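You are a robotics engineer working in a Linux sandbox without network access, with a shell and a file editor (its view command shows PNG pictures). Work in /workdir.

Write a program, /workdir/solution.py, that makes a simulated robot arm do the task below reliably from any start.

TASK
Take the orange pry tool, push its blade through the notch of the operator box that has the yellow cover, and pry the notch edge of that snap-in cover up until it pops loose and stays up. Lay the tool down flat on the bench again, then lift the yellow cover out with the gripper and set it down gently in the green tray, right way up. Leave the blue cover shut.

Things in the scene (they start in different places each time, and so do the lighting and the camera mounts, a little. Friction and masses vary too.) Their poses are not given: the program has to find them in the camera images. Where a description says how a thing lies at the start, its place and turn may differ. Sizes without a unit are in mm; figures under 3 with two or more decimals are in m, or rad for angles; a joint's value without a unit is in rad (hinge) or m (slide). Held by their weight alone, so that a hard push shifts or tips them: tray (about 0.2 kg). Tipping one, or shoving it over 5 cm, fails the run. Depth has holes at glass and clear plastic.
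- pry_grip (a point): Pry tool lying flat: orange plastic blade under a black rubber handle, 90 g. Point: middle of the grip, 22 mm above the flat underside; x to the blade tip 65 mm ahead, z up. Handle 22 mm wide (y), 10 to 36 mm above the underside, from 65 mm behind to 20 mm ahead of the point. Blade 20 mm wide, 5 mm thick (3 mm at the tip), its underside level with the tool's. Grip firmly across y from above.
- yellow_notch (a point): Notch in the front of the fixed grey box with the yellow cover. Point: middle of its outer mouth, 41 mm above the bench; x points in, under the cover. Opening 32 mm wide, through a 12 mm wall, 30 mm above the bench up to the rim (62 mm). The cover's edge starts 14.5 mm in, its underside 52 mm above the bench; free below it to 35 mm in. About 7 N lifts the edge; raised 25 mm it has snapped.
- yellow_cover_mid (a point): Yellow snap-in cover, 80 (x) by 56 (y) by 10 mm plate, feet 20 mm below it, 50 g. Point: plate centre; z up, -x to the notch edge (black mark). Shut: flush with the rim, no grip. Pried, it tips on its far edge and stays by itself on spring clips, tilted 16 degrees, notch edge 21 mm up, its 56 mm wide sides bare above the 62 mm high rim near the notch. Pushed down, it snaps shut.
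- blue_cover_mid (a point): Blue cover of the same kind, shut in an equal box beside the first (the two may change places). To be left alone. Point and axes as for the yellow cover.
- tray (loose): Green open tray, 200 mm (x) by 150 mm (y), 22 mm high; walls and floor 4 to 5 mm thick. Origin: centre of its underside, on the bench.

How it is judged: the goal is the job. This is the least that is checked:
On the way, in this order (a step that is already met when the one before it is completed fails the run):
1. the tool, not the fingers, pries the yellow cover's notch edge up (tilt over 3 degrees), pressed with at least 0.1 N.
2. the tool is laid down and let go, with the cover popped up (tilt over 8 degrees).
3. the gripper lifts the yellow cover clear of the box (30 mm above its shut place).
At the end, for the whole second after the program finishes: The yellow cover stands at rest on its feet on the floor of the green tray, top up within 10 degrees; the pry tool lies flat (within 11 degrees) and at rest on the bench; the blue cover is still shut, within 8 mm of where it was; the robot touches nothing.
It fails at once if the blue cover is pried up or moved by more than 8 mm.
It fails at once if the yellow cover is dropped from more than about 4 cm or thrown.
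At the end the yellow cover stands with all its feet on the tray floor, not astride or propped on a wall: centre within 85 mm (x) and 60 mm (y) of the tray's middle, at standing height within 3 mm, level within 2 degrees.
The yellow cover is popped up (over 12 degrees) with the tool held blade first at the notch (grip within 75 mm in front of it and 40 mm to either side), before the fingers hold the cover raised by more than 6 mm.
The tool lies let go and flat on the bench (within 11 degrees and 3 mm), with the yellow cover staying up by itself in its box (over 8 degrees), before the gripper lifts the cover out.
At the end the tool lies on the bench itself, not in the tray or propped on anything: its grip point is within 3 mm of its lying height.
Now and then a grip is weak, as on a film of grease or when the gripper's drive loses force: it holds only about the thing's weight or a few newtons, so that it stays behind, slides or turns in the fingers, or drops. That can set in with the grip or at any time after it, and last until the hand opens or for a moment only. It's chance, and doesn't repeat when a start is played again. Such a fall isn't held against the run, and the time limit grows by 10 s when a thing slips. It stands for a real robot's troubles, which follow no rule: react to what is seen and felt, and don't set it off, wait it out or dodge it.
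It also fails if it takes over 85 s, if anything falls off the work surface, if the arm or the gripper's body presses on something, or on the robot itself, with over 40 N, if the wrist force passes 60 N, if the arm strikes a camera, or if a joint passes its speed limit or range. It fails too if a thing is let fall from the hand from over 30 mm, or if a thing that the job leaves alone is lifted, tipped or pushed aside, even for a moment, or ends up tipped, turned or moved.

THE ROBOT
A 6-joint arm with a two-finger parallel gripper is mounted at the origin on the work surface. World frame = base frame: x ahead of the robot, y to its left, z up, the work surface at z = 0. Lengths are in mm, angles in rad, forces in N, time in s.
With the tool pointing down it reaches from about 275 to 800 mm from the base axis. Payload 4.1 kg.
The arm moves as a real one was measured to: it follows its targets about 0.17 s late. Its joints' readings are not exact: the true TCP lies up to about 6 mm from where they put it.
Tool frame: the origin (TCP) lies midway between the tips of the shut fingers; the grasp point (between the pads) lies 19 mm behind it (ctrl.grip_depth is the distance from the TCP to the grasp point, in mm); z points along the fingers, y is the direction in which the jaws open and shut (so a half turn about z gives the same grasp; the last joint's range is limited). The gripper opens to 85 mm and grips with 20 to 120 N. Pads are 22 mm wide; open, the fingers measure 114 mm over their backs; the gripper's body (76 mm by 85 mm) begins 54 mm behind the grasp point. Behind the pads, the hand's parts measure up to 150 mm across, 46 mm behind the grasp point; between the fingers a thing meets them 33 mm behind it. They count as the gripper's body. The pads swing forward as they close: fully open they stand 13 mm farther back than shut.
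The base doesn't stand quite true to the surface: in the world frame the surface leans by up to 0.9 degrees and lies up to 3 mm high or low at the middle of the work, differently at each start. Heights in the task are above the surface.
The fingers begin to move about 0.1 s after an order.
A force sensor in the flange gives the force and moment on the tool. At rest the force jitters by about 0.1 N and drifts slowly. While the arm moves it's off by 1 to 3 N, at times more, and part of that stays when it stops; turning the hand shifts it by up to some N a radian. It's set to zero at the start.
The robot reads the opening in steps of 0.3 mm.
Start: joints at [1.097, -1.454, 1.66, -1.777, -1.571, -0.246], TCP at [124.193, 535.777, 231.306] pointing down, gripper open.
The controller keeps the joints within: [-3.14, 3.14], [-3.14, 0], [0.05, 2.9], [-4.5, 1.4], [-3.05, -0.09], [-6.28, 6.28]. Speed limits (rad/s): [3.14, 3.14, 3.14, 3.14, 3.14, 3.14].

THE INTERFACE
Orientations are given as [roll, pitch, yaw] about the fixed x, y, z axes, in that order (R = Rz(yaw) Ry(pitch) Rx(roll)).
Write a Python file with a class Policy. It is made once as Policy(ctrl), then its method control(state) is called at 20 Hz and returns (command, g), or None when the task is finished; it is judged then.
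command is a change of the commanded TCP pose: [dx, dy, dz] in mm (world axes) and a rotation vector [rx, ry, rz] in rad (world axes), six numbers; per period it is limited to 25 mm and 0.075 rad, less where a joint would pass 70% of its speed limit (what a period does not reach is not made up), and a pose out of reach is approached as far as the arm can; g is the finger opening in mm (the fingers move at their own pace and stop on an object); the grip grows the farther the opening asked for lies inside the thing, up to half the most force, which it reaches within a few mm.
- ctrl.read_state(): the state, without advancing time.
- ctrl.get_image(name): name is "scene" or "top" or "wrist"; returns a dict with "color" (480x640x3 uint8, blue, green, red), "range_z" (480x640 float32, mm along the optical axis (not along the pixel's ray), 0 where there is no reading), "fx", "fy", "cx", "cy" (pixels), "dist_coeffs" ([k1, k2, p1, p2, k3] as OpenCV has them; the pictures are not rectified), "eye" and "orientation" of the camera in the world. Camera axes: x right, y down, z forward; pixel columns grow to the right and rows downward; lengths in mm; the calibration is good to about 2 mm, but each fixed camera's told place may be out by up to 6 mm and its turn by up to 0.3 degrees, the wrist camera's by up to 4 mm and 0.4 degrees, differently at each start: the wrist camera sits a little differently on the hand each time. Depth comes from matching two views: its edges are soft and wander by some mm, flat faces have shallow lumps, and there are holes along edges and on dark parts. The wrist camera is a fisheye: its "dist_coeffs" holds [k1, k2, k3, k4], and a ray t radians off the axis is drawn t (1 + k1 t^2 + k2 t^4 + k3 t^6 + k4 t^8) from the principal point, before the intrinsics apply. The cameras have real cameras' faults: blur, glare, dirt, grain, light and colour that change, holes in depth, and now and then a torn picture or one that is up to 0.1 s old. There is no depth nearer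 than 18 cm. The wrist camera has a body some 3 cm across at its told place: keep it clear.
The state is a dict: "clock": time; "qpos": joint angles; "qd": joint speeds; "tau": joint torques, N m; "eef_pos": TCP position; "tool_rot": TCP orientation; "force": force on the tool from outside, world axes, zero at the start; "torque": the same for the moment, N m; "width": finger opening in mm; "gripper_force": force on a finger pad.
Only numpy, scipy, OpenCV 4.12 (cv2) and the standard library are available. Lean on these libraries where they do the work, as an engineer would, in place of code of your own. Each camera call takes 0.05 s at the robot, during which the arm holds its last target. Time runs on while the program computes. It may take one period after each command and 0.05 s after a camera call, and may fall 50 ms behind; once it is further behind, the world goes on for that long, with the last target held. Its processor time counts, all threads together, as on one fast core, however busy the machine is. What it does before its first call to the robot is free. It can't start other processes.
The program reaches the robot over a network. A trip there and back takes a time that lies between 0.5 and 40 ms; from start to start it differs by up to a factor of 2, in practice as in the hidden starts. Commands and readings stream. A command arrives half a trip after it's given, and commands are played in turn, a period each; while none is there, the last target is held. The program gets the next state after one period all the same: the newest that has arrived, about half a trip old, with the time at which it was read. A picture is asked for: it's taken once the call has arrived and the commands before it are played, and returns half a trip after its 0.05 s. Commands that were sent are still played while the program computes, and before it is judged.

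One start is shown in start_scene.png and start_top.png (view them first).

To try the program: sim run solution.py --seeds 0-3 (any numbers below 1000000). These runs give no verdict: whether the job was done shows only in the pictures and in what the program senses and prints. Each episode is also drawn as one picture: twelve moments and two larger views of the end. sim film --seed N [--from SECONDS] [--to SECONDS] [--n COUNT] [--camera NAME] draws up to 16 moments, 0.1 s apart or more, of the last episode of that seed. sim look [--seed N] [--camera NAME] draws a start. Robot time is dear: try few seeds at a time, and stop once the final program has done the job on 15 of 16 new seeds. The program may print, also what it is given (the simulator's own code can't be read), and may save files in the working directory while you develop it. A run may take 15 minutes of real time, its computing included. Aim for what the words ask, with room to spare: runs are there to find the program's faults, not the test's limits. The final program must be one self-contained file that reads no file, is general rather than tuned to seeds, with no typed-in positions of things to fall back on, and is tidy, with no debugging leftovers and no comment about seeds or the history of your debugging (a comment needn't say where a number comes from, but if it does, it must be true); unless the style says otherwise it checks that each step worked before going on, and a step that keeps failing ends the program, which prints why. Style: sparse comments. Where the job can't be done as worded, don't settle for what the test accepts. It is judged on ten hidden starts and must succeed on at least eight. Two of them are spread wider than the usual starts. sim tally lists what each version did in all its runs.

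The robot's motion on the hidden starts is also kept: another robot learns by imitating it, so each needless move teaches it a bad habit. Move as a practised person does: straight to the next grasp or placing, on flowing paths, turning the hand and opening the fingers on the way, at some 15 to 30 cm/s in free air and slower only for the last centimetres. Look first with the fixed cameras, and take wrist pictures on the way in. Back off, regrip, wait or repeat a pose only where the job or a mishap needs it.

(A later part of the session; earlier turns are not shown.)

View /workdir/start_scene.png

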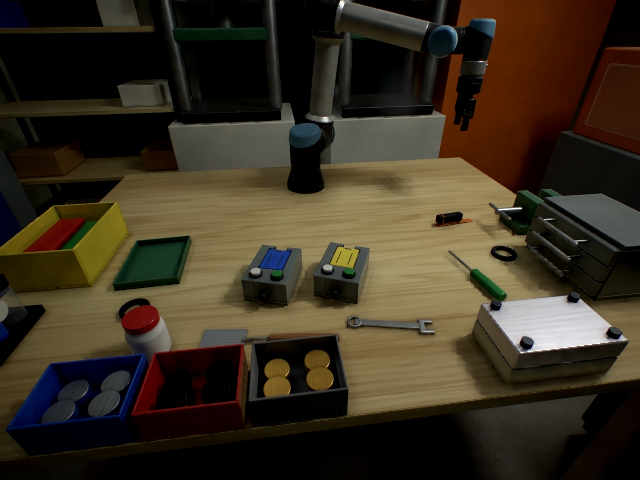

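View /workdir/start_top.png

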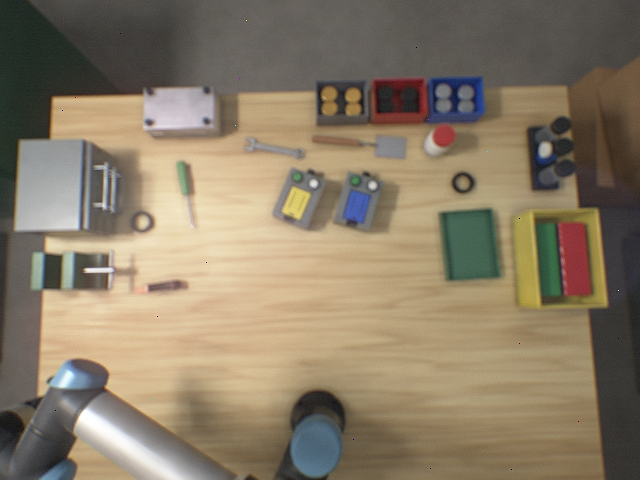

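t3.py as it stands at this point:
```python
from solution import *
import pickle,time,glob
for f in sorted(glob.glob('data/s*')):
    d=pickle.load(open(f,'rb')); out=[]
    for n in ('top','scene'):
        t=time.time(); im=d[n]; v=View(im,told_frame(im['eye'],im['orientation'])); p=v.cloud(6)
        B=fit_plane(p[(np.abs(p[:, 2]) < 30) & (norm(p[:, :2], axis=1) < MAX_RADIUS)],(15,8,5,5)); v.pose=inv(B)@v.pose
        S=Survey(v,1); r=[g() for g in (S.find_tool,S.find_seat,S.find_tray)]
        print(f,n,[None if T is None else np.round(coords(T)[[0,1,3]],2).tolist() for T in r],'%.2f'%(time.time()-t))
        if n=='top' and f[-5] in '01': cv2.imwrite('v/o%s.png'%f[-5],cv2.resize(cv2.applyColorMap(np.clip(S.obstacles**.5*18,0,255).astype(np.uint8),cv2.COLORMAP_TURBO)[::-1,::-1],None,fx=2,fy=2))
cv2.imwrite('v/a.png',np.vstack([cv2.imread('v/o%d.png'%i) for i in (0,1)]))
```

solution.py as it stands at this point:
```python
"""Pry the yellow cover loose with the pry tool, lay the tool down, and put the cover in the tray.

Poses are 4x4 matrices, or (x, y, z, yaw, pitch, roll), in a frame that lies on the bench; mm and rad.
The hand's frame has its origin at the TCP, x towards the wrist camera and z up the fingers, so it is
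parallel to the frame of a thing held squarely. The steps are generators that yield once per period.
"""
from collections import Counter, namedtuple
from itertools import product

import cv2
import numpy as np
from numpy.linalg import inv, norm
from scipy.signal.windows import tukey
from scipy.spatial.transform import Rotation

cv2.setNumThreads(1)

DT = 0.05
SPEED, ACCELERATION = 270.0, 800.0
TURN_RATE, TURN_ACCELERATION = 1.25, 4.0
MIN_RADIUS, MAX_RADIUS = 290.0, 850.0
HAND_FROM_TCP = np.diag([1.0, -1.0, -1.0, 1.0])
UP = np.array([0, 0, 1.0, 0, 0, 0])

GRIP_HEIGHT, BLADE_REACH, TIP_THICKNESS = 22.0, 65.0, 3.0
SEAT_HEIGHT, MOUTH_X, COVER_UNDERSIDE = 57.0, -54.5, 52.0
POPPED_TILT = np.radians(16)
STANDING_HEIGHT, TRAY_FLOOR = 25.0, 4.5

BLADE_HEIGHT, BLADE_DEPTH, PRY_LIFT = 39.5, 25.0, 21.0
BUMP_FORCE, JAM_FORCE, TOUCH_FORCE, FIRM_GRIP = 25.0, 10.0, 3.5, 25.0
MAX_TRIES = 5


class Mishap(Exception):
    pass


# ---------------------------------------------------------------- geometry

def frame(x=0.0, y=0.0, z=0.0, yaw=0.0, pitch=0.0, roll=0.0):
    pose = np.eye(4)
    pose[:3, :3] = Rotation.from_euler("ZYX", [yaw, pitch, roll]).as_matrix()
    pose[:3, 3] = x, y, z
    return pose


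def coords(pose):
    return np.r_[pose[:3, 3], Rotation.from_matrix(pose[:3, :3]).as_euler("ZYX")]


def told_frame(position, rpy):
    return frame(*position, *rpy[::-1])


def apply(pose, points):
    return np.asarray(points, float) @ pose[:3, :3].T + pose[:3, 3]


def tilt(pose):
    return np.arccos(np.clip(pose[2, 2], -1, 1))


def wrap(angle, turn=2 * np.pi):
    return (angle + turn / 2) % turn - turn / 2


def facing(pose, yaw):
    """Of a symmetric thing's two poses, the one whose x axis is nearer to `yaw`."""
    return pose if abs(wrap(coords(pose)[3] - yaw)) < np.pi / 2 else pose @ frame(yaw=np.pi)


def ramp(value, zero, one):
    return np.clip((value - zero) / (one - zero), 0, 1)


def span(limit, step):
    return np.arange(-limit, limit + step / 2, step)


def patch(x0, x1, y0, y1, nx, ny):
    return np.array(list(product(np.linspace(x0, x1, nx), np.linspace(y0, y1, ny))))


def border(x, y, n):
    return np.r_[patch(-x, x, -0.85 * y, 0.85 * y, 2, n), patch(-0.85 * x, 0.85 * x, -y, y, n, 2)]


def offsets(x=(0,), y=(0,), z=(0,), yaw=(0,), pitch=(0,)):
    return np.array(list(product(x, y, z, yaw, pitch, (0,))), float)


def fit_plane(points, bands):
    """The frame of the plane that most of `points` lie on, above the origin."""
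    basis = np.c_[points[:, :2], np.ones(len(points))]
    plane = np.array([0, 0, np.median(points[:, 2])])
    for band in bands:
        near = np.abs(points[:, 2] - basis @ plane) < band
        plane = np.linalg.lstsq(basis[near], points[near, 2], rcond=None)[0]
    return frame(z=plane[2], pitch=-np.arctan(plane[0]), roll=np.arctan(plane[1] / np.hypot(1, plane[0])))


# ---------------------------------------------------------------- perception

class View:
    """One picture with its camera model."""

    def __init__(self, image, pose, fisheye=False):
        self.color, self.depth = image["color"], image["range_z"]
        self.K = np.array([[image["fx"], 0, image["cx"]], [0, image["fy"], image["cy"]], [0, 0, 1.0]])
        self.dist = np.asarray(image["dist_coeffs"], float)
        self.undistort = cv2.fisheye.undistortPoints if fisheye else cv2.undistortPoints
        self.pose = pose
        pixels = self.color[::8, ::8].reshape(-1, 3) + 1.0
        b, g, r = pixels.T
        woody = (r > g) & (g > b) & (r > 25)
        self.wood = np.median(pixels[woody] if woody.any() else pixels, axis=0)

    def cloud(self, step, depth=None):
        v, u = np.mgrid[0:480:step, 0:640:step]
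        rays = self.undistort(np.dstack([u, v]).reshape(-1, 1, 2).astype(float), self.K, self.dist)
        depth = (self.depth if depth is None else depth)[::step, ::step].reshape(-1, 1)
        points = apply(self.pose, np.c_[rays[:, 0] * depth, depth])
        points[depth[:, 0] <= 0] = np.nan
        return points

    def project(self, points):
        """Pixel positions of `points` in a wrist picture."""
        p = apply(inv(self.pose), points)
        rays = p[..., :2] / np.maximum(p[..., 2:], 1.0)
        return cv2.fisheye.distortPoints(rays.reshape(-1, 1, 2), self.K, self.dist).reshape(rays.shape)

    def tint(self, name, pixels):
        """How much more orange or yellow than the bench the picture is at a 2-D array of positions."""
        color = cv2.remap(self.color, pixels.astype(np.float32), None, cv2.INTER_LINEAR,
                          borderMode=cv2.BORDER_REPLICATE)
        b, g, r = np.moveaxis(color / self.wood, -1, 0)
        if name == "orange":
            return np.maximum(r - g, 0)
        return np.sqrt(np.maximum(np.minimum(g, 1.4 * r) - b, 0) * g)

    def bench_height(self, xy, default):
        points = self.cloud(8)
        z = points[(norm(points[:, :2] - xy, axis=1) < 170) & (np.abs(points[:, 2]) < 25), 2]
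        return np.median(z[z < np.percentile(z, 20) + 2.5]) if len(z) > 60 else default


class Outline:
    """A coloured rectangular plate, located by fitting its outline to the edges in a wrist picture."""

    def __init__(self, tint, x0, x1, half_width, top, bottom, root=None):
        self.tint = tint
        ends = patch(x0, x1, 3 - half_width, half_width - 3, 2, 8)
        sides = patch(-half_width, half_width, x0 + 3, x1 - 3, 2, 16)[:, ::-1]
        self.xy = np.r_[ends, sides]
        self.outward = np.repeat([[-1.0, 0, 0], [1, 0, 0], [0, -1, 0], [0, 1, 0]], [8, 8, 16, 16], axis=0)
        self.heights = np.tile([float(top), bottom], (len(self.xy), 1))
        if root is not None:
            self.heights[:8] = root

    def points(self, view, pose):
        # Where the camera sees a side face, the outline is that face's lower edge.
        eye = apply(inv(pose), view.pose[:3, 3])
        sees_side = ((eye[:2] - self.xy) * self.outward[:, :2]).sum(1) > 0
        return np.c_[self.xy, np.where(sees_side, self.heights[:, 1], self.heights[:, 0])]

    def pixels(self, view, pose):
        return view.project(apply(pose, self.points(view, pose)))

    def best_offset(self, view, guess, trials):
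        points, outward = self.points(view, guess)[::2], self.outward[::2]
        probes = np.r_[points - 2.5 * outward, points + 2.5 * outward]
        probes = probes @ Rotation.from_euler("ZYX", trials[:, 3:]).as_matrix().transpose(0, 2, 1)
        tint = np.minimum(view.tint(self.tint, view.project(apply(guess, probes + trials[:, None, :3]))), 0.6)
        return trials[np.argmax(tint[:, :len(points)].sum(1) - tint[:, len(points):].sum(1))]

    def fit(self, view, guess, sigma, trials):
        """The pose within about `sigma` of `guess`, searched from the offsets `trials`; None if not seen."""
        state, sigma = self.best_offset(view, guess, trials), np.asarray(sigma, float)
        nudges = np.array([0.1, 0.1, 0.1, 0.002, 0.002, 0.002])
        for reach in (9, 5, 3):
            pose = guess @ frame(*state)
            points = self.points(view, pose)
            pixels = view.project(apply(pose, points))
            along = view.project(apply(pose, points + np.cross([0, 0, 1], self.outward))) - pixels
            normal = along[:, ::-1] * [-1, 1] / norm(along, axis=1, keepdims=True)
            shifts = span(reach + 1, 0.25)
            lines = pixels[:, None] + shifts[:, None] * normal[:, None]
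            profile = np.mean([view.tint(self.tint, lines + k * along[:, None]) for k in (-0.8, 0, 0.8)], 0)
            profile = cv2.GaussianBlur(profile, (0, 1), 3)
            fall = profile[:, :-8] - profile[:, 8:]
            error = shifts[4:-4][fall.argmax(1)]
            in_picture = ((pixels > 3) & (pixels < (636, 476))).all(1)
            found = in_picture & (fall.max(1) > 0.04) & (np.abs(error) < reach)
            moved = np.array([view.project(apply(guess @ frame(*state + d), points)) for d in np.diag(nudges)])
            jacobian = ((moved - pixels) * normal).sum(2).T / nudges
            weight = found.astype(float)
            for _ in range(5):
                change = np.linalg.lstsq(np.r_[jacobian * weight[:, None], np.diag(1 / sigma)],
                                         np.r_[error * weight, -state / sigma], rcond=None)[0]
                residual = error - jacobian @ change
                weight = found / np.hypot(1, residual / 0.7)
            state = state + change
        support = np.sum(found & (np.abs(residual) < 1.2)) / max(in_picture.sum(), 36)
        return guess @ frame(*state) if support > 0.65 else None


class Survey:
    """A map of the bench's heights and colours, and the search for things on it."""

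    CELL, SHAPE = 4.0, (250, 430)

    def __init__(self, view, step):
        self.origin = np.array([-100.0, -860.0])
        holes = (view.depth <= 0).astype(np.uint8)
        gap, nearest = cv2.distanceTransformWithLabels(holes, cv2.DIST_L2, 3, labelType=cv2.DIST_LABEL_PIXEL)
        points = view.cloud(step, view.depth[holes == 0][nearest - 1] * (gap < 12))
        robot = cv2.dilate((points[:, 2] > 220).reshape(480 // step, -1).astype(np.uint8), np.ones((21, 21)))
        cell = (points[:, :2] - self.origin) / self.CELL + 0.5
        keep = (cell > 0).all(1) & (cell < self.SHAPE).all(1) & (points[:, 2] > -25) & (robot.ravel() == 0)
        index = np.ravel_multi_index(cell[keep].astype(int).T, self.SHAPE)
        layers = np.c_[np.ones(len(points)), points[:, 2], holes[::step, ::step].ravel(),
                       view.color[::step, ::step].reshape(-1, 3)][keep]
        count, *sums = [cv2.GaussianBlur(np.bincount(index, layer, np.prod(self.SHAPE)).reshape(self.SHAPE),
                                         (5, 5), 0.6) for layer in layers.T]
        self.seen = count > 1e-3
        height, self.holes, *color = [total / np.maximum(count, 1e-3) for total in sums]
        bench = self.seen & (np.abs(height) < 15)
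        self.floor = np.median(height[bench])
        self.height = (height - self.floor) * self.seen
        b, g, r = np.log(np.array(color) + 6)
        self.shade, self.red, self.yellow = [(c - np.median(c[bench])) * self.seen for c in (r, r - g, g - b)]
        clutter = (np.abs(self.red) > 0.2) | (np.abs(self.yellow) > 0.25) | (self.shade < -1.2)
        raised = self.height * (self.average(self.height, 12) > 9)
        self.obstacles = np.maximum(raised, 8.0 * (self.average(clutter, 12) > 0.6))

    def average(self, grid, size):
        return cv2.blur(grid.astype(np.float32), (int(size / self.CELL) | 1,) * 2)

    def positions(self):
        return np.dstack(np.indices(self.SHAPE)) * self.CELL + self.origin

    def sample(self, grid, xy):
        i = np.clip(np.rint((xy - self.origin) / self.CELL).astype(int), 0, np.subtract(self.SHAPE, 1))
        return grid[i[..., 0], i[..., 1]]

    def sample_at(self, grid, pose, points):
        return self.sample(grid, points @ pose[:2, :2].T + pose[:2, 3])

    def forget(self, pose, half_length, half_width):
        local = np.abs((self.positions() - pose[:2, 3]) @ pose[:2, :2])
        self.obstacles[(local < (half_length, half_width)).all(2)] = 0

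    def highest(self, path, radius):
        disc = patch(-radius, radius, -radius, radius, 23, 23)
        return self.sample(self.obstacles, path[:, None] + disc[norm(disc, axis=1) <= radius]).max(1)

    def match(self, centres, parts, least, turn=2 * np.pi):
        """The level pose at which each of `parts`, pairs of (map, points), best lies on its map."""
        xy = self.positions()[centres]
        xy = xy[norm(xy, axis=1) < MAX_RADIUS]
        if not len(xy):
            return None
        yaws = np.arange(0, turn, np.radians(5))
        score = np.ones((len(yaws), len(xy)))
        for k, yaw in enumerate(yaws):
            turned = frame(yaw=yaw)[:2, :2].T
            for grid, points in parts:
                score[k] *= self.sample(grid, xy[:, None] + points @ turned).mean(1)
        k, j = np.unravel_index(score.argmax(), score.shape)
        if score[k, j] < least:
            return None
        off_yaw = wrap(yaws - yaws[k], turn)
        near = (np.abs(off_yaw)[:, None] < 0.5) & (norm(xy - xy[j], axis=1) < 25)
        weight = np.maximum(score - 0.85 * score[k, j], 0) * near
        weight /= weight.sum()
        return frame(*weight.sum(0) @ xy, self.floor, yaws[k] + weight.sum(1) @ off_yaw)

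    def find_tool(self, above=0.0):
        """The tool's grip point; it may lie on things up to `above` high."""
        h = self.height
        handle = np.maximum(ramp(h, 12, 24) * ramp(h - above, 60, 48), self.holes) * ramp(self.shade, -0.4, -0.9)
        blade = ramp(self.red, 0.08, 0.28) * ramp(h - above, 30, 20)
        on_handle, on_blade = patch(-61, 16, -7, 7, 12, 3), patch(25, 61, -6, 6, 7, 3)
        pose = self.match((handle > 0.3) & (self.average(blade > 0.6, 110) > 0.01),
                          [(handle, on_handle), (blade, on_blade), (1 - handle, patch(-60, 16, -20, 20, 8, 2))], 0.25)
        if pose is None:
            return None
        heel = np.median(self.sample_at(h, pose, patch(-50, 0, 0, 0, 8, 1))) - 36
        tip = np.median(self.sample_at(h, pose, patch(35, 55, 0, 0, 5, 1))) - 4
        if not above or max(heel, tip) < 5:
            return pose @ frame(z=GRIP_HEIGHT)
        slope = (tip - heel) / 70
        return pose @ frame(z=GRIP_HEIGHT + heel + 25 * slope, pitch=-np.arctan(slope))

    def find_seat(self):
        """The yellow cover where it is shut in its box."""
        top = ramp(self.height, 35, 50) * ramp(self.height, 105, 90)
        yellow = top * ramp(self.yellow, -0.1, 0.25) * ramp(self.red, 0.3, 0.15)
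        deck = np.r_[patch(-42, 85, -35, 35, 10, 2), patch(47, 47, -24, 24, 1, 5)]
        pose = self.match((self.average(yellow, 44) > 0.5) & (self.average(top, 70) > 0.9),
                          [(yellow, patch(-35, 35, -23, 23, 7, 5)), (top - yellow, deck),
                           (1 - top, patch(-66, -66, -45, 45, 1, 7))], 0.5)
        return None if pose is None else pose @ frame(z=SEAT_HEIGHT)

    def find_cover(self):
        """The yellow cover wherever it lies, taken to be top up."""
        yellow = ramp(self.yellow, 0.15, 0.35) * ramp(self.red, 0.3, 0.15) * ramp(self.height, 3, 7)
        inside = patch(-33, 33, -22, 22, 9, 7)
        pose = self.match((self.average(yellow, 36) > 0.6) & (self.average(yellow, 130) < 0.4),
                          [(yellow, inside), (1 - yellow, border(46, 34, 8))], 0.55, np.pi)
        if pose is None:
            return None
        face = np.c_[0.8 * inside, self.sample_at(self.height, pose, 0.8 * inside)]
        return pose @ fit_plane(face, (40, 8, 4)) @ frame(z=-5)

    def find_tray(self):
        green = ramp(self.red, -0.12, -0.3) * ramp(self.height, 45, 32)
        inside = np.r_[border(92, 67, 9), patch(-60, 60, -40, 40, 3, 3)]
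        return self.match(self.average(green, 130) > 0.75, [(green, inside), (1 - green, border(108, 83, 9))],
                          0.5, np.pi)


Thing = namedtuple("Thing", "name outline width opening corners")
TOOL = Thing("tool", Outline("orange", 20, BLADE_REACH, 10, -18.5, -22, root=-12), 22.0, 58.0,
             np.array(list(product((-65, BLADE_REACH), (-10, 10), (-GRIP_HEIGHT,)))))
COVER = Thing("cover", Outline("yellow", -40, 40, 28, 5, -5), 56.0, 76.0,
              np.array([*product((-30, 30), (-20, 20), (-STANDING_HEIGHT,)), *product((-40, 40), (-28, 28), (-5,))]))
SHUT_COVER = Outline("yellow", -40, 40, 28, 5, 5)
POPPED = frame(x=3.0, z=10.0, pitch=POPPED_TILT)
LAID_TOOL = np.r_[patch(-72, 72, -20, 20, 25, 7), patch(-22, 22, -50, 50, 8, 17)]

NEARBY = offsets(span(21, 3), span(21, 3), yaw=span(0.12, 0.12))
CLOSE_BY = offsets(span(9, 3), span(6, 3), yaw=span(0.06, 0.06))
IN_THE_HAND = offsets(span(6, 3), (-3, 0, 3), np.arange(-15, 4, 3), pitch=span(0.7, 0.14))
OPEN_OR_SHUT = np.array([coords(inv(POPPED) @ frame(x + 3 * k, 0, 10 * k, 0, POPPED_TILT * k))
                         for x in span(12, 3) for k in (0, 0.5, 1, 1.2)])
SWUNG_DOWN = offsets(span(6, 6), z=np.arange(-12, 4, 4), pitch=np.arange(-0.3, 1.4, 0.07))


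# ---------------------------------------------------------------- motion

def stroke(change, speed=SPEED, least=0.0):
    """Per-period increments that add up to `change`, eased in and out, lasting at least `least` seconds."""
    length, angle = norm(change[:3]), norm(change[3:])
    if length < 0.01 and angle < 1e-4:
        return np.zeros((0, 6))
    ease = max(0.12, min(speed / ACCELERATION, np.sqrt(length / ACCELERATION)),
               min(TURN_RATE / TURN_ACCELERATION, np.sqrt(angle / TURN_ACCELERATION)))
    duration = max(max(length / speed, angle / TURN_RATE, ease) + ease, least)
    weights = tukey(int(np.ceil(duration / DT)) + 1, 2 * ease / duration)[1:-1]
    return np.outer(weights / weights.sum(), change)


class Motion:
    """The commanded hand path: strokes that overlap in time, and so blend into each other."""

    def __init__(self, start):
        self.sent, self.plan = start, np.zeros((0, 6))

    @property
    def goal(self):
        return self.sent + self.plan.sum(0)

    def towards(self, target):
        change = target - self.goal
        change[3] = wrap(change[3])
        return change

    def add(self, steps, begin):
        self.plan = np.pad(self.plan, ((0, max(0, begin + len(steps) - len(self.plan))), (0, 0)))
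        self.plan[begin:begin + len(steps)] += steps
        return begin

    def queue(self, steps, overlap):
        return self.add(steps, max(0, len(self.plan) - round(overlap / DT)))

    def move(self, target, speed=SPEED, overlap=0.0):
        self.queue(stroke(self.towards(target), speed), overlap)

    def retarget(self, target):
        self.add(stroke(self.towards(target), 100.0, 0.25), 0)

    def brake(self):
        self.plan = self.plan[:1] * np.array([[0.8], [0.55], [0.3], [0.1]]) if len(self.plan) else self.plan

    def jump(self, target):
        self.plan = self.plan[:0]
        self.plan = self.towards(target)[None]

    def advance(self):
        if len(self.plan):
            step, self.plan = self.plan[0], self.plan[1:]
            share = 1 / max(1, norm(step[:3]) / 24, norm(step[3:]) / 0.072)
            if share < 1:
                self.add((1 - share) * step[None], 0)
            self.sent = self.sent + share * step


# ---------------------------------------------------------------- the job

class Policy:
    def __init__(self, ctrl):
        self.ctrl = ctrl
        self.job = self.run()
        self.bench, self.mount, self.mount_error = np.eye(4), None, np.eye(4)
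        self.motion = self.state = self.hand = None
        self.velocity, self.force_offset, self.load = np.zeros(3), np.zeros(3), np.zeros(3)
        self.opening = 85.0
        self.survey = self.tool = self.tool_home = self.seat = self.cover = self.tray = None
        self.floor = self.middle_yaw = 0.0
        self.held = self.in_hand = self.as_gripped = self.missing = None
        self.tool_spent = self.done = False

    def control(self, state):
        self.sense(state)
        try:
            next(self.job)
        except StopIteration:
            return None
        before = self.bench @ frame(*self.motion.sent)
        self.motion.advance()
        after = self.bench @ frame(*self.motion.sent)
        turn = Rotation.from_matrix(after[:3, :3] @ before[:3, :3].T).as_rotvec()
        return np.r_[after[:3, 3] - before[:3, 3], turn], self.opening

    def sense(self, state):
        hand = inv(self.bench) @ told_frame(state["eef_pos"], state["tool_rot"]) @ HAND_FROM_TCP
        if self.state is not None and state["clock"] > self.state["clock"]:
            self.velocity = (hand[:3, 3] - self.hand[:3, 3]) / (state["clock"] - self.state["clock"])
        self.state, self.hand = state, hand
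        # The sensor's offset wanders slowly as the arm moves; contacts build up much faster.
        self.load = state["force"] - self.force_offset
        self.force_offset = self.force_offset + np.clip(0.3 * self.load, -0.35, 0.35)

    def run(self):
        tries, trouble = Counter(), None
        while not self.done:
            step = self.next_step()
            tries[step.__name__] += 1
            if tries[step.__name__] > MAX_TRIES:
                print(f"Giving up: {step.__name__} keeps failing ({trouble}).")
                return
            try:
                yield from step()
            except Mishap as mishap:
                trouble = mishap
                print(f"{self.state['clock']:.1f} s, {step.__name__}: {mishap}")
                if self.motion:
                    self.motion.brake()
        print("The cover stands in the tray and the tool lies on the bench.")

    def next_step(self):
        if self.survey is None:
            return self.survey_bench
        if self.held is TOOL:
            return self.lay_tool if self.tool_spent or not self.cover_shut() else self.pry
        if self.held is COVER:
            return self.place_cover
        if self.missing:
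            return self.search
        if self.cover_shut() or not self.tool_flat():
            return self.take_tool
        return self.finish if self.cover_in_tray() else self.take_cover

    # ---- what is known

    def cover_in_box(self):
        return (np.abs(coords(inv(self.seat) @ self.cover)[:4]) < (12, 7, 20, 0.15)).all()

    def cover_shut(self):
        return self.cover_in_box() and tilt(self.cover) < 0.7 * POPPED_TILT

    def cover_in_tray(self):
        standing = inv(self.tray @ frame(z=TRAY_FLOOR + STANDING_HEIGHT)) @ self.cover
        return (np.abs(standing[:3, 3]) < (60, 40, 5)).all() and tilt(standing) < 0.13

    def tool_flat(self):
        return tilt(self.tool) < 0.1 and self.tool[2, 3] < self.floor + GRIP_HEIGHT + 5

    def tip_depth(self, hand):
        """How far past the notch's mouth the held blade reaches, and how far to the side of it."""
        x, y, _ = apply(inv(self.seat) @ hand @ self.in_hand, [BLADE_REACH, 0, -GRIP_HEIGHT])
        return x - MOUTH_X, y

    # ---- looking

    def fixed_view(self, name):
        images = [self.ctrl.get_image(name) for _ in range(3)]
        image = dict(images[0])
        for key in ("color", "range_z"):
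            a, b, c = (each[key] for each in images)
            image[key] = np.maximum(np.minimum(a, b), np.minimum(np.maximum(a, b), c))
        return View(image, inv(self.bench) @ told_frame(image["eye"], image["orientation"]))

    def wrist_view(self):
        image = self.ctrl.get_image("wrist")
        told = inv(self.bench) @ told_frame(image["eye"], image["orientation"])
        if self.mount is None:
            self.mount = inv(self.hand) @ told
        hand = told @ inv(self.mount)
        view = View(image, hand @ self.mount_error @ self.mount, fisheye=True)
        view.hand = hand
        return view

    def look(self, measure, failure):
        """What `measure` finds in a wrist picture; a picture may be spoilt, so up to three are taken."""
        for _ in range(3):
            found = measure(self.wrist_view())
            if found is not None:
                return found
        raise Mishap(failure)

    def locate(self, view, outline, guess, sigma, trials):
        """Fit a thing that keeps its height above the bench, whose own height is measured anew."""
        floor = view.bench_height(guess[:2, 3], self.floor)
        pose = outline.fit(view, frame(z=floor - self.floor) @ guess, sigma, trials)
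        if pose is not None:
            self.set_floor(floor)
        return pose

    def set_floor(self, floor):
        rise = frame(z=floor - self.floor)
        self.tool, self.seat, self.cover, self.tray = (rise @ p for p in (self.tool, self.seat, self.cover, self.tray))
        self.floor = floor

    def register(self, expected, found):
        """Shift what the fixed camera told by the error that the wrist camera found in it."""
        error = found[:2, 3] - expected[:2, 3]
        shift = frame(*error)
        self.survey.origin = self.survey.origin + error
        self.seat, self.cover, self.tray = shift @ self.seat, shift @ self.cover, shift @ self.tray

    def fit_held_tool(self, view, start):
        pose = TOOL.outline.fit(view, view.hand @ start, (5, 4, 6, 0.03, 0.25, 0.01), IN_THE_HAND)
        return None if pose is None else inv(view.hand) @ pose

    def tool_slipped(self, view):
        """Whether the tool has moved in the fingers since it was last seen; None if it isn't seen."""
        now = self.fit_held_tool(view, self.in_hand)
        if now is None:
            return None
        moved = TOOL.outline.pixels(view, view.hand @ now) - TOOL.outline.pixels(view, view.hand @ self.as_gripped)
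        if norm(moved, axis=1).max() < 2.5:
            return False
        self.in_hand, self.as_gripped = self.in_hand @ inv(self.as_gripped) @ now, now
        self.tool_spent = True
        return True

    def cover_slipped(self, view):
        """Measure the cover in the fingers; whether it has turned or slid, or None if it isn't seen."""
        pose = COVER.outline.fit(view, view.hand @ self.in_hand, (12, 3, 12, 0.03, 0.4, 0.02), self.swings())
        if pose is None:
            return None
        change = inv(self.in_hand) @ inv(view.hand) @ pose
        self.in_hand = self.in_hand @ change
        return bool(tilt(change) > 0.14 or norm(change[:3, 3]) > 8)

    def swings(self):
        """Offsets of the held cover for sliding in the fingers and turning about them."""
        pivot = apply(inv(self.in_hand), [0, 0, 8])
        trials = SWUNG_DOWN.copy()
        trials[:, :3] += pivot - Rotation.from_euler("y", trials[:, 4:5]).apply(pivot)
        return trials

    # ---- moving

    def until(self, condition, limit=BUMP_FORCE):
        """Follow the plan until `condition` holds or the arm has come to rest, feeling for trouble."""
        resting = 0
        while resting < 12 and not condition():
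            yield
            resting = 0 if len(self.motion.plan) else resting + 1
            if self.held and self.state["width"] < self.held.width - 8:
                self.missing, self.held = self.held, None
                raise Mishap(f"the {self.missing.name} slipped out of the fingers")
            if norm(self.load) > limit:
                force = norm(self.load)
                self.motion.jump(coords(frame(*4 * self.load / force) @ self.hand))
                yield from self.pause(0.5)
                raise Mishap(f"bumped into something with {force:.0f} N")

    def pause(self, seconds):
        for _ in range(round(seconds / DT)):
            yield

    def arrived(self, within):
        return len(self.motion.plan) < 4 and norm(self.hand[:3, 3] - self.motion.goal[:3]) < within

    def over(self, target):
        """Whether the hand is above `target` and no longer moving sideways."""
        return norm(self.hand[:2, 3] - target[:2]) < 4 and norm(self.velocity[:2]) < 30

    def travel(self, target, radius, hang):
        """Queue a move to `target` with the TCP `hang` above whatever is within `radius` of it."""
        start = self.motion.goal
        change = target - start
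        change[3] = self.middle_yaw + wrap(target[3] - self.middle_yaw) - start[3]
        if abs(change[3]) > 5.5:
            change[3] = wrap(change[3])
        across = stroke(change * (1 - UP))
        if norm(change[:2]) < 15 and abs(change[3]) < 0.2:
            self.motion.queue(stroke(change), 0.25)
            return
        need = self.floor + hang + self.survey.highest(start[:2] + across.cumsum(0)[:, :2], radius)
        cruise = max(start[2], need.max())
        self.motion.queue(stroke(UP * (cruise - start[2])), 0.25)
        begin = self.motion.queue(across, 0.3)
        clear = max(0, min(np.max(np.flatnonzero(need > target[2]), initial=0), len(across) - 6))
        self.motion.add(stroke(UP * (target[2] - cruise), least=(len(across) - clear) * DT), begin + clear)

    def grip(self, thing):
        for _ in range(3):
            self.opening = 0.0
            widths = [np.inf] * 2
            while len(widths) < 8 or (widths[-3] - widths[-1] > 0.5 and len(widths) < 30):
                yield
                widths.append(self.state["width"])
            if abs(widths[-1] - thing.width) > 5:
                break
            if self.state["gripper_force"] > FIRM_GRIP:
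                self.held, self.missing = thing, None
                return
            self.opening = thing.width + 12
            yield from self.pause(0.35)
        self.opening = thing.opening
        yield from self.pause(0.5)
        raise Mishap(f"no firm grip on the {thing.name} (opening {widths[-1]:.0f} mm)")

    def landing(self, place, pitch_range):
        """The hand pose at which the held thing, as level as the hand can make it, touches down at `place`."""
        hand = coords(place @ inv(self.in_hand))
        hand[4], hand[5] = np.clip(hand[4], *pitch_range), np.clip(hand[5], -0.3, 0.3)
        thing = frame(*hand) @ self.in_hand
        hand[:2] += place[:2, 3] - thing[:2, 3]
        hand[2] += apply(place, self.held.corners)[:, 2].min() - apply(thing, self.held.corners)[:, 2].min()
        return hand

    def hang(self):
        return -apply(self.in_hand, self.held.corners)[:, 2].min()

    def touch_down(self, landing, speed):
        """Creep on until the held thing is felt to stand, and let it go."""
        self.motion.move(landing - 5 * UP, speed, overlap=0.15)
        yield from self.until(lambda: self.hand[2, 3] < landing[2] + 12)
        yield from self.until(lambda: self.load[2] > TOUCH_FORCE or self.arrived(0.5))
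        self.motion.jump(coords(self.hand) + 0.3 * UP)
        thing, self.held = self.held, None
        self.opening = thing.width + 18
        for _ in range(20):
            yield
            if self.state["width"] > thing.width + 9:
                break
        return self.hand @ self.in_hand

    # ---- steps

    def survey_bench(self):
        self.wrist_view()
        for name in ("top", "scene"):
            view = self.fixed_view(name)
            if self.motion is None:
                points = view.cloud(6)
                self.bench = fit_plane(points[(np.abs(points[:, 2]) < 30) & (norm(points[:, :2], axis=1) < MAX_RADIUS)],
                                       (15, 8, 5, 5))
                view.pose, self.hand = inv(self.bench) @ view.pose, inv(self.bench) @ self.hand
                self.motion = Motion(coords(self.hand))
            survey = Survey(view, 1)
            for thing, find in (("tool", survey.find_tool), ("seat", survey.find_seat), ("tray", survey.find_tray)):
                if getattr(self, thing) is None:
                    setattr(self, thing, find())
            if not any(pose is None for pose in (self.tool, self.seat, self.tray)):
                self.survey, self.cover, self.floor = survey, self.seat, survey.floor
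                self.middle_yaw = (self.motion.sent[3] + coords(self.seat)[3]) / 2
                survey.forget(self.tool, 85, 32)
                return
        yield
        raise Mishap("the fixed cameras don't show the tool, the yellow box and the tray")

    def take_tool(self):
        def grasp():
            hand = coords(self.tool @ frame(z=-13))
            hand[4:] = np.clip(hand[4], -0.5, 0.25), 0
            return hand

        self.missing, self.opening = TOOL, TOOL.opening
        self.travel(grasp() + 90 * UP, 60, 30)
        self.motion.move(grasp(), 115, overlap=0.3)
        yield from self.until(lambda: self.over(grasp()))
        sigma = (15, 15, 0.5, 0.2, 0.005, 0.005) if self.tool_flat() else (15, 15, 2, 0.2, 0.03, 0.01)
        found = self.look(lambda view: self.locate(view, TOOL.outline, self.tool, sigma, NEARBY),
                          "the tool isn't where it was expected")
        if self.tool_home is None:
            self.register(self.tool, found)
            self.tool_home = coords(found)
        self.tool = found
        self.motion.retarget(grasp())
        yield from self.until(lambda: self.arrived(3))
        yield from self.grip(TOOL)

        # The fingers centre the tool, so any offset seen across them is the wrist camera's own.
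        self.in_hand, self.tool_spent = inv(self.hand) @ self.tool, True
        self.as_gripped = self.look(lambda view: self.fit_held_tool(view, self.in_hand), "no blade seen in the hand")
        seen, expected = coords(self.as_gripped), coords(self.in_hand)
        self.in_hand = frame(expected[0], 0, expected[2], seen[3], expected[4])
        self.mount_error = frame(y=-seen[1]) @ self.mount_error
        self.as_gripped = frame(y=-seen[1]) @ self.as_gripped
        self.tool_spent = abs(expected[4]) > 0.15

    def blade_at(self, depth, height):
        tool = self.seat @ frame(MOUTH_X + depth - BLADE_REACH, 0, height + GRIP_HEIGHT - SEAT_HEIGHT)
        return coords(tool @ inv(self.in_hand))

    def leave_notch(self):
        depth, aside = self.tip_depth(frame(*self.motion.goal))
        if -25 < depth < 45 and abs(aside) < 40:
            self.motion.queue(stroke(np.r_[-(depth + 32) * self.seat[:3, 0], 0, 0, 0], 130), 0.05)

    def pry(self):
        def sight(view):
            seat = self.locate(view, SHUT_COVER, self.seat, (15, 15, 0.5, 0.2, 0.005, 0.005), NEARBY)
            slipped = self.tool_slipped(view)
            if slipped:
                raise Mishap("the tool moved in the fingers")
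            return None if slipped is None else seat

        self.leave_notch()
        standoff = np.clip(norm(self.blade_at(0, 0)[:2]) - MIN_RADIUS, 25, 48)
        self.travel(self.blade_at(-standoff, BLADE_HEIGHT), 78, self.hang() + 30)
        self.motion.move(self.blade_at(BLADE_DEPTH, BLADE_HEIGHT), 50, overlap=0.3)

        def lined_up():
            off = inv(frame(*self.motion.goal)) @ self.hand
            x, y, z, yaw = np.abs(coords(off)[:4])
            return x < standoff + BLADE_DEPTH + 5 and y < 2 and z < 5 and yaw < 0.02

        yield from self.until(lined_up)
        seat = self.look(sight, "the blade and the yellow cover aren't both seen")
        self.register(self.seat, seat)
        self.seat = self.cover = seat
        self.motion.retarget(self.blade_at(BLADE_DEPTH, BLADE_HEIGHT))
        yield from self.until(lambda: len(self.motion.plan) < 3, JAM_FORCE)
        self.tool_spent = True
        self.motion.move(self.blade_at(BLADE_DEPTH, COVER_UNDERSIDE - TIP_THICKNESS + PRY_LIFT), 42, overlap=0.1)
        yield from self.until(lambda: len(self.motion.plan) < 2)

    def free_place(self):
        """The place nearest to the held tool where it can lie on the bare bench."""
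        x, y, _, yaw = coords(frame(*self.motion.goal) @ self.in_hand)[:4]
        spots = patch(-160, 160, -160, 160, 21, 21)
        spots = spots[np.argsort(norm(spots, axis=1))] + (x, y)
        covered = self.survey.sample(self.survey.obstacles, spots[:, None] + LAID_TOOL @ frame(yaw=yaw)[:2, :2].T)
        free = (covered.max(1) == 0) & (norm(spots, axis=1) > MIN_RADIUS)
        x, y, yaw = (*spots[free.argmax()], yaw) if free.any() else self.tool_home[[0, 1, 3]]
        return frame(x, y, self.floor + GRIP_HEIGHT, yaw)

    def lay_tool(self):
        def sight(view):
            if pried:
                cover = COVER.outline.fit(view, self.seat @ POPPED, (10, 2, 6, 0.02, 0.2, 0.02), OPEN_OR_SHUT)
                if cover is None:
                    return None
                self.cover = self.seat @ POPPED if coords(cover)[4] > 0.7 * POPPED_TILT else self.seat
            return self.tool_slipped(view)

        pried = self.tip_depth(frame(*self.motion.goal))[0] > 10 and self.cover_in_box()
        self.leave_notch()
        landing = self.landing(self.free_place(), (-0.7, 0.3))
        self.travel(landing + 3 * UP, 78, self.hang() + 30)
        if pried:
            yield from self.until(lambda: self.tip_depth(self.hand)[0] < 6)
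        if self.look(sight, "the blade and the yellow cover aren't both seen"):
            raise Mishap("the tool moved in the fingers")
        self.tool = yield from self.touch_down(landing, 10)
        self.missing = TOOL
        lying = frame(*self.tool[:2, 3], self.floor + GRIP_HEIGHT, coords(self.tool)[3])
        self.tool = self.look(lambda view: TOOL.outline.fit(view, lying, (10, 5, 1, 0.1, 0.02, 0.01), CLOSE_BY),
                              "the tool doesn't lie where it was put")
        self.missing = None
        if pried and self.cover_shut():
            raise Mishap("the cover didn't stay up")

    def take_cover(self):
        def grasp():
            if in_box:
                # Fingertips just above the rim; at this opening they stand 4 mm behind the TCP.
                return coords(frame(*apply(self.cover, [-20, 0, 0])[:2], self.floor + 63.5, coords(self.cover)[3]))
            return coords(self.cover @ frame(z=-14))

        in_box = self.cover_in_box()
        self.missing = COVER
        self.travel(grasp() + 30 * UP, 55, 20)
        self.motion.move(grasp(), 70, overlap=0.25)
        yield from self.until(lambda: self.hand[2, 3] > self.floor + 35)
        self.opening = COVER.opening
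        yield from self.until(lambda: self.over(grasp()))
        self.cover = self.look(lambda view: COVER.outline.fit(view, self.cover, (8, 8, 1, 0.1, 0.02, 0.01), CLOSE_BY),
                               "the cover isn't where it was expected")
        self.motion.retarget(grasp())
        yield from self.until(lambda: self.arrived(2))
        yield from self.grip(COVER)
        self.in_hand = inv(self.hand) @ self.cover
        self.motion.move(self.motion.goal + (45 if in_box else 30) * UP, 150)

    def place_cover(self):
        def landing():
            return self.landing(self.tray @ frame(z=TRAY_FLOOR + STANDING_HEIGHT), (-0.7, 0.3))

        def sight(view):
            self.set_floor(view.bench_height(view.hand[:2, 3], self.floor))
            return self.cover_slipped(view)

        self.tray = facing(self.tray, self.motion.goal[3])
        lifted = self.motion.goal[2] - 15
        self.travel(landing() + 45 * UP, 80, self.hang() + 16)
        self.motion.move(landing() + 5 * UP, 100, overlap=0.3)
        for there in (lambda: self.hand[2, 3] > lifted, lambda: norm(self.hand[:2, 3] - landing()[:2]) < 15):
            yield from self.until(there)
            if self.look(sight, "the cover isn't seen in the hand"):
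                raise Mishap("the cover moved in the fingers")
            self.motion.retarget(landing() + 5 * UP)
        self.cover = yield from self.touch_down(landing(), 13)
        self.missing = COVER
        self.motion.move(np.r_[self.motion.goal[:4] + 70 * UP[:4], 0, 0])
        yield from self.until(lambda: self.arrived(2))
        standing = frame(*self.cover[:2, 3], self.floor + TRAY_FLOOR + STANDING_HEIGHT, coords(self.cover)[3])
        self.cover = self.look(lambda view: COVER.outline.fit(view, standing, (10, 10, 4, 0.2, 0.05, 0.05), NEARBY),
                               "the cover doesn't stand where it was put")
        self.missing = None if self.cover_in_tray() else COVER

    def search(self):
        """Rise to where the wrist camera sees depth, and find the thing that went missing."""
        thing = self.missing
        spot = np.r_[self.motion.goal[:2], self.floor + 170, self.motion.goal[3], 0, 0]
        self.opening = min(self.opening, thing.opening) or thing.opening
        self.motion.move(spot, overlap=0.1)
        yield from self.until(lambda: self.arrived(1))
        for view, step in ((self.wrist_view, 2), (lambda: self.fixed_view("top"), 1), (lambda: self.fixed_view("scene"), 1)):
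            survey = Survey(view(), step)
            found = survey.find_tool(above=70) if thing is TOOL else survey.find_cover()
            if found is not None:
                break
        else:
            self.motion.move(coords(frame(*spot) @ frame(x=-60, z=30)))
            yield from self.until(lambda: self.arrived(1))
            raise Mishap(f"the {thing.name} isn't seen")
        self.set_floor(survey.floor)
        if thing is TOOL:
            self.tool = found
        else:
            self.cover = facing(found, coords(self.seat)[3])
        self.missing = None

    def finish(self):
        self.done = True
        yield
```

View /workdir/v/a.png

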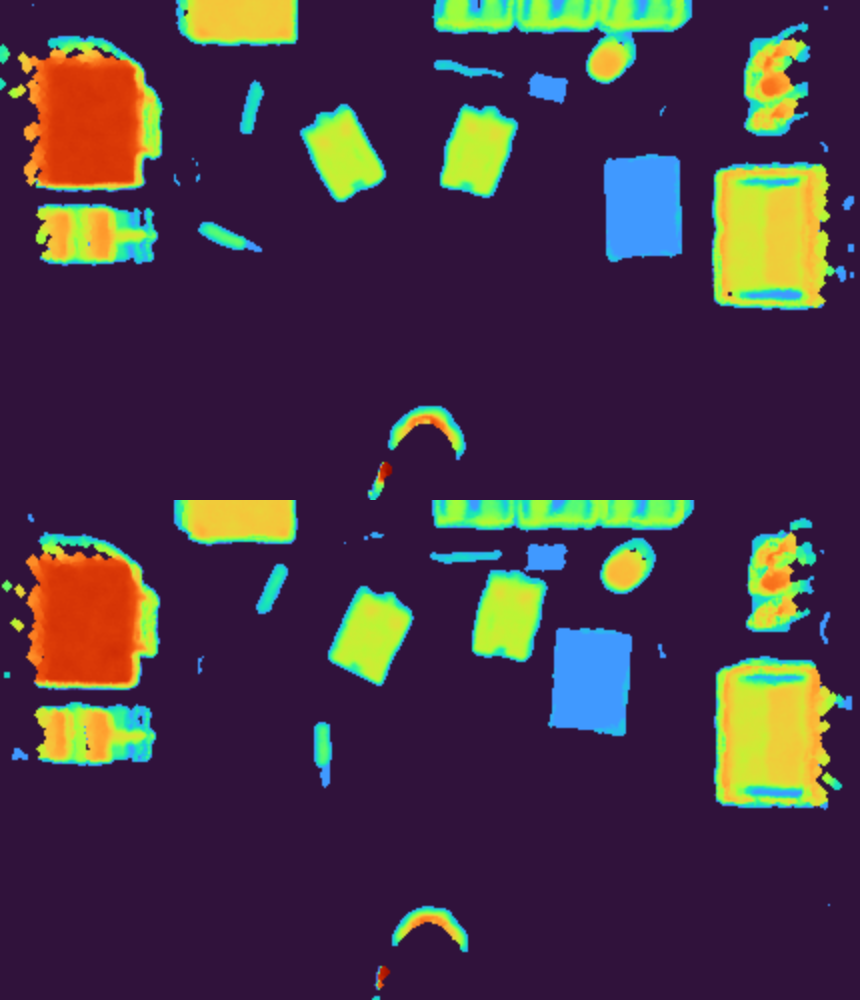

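```bash
cd /workdir; python3 - <<'E'
s=open('solution.py').read()
a=s.index("    def survey_bench(self):"); b=s.index("    def take_tool(self):")
s=s[:a]+'''    def survey_bench(self):
        self.wrist_view()
        view = self.top_view()
        if self.motion is None:
            points = view.cloud(6)
            low = (np.abs(points[:, 2]) < 30) & (norm(points[:, :2], axis=1) < MAX_RADIUS)
            self.bench = fit_plane(points[low], (15, 8, 5, 5))
            view.pose, self.hand = inv(self.bench) @ view.pose, inv(self.bench) @ self.hand
            self.motion = Motion(coords(self.hand))
        survey = Survey(view, 1)
        self.tool, self.seat, self.tray = survey.find_tool(), survey.find_seat(), survey.find_tray()
        if self.tool is None:
            self.tool = Survey(self.wrist_view(), 1).find_tool()
        for name, pose in (("tool", self.tool), ("yellow box", self.seat), ("tray", self.tray)):
            if pose is None:
                yield from self.pause(0.3)
                raise Mishap(f"the {name} isn't seen")
        self.survey, self.cover, self.floor = survey, self.seat, survey.floor
        self.middle_yaw = (self.motion.sent[3] + coords(self.seat)[3]) / 2
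        survey.forget(self.tool, 85, 32)

'''+s[b:]
s=s.replace('''    def fixed_view(self, name):
        images = [self.ctrl.get_image(name) for _ in range(3)]''','''    def top_view(self):
        """The median of three pictures, which sheds grain and a torn frame."""
        images = [self.ctrl.get_image("top") for _ in range(3)]''')
s=s.replace('''((self.wrist_view, 2), (lambda: self.fixed_view("top"), 1), (lambda: self.fixed_view("scene"), 1))''','((self.wrist_view, 2), (self.top_view, 1))')
s=s.replace("(self.shade < -1.2)","(self.shade < self.average(self.shade, 50) - 0.4)").replace("self.average(clutter, 12) > 0.6","self.average(clutter, 12) > 0.4")
open('solution.py','w').write(s)
E
sed -i "s/for n in ('top','scene')/for n in ('top',)/" t3.py; python3 t3.py >/dev/null
cat > go.sh <<'E'
cd /workdir; cat solution.py ${TAIL:-dev_tail.py} > dev.py; sim run dev.py --seeds $1 2>&1 | sed "s/(forces smoothed over 0.04 s; joint_speed as a share of its limit)//"
E
time bash go.sh 0-3
```

View /workdir/v/a.png

```text
seed 0: ran (16.99 s, 0.25 s of it while the program computed)
  peaks : {'wrist_N': 15.22, 'joint_speed': 0.53}
  printed:
    0.0 survey_bench; 0.0 take_tool; 4.7 pry; 8.7 lay_tool; 9.1 s, lay_tool: the tool moved in the fingers
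    9.1 lay_tool; 10.1 take_cover; 12.1 place_cover; 15.6 finish; The cover stands in the tray and the tool lies on the bench.
    tool0 [414. 391.] log /workdir/logs/r1799215528_10648 mount y 0.6
seed 1: ran (17.01 s, 0.27 s of it while the program computed)
  peaks : {'wrist_N': 10.48, 'joint_speed': 0.36}
  printed:
    0.0 survey_bench; 0.0 take_tool; 3.9 pry; 7.9 lay_tool; 9.4 take_cover; 11.4 place_cover; 15.6 finish; The cover stands in the tray and the tool lies on the bench.
    tool0 [489. 197.] log /workdir/logs/r1799215528_10647 mount y -3.2
seed 2: ran (16.66 s, 0.28 s of it while the program computed)
  peaks : {'wrist_N': 13.49, 'joint_speed': 0.57}
  printed:
    0.0 survey_bench; 0.0 take_tool; 3.7 pry; 8.7 lay_tool; 10.2 take_cover; 12.3 place_cover; 15.2 finish; The cover stands in the tray and the tool lies on the bench.
    tool0 [386. 207.] log /workdir/logs/r1799215528_10651 mount y -0.2
seed 3: ran (16.2 s, 0.26 s of it while the program computed)
  peaks : {'wrist_N': 19.83, 'joint_speed': 0.39}
  printed:
    0.0 survey_bench; 0.0 take_tool; 3.4 pry; 7.2 lay_tool; 8.7 take_cover; 10.8 place_cover; 14.8 finish; The cover stands in the tray and the tool lies on the bench.
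    tool0 [430. 388.] log /workdir/logs/r1799215528_10652 mount y -0.2
seed 0 drawn, picture: /workdir/pics/film_15_0.png
seed 1 drawn, picture: /workdir/pics/film_15_1.png
seed 2 drawn, picture: /workdir/pics/film_15_2.png
seed 3 drawn, picture: /workdir/pics/film_15_3.png
4 run

real	0m51.740s
user	0m0.051s
sys	0m0.011s
```

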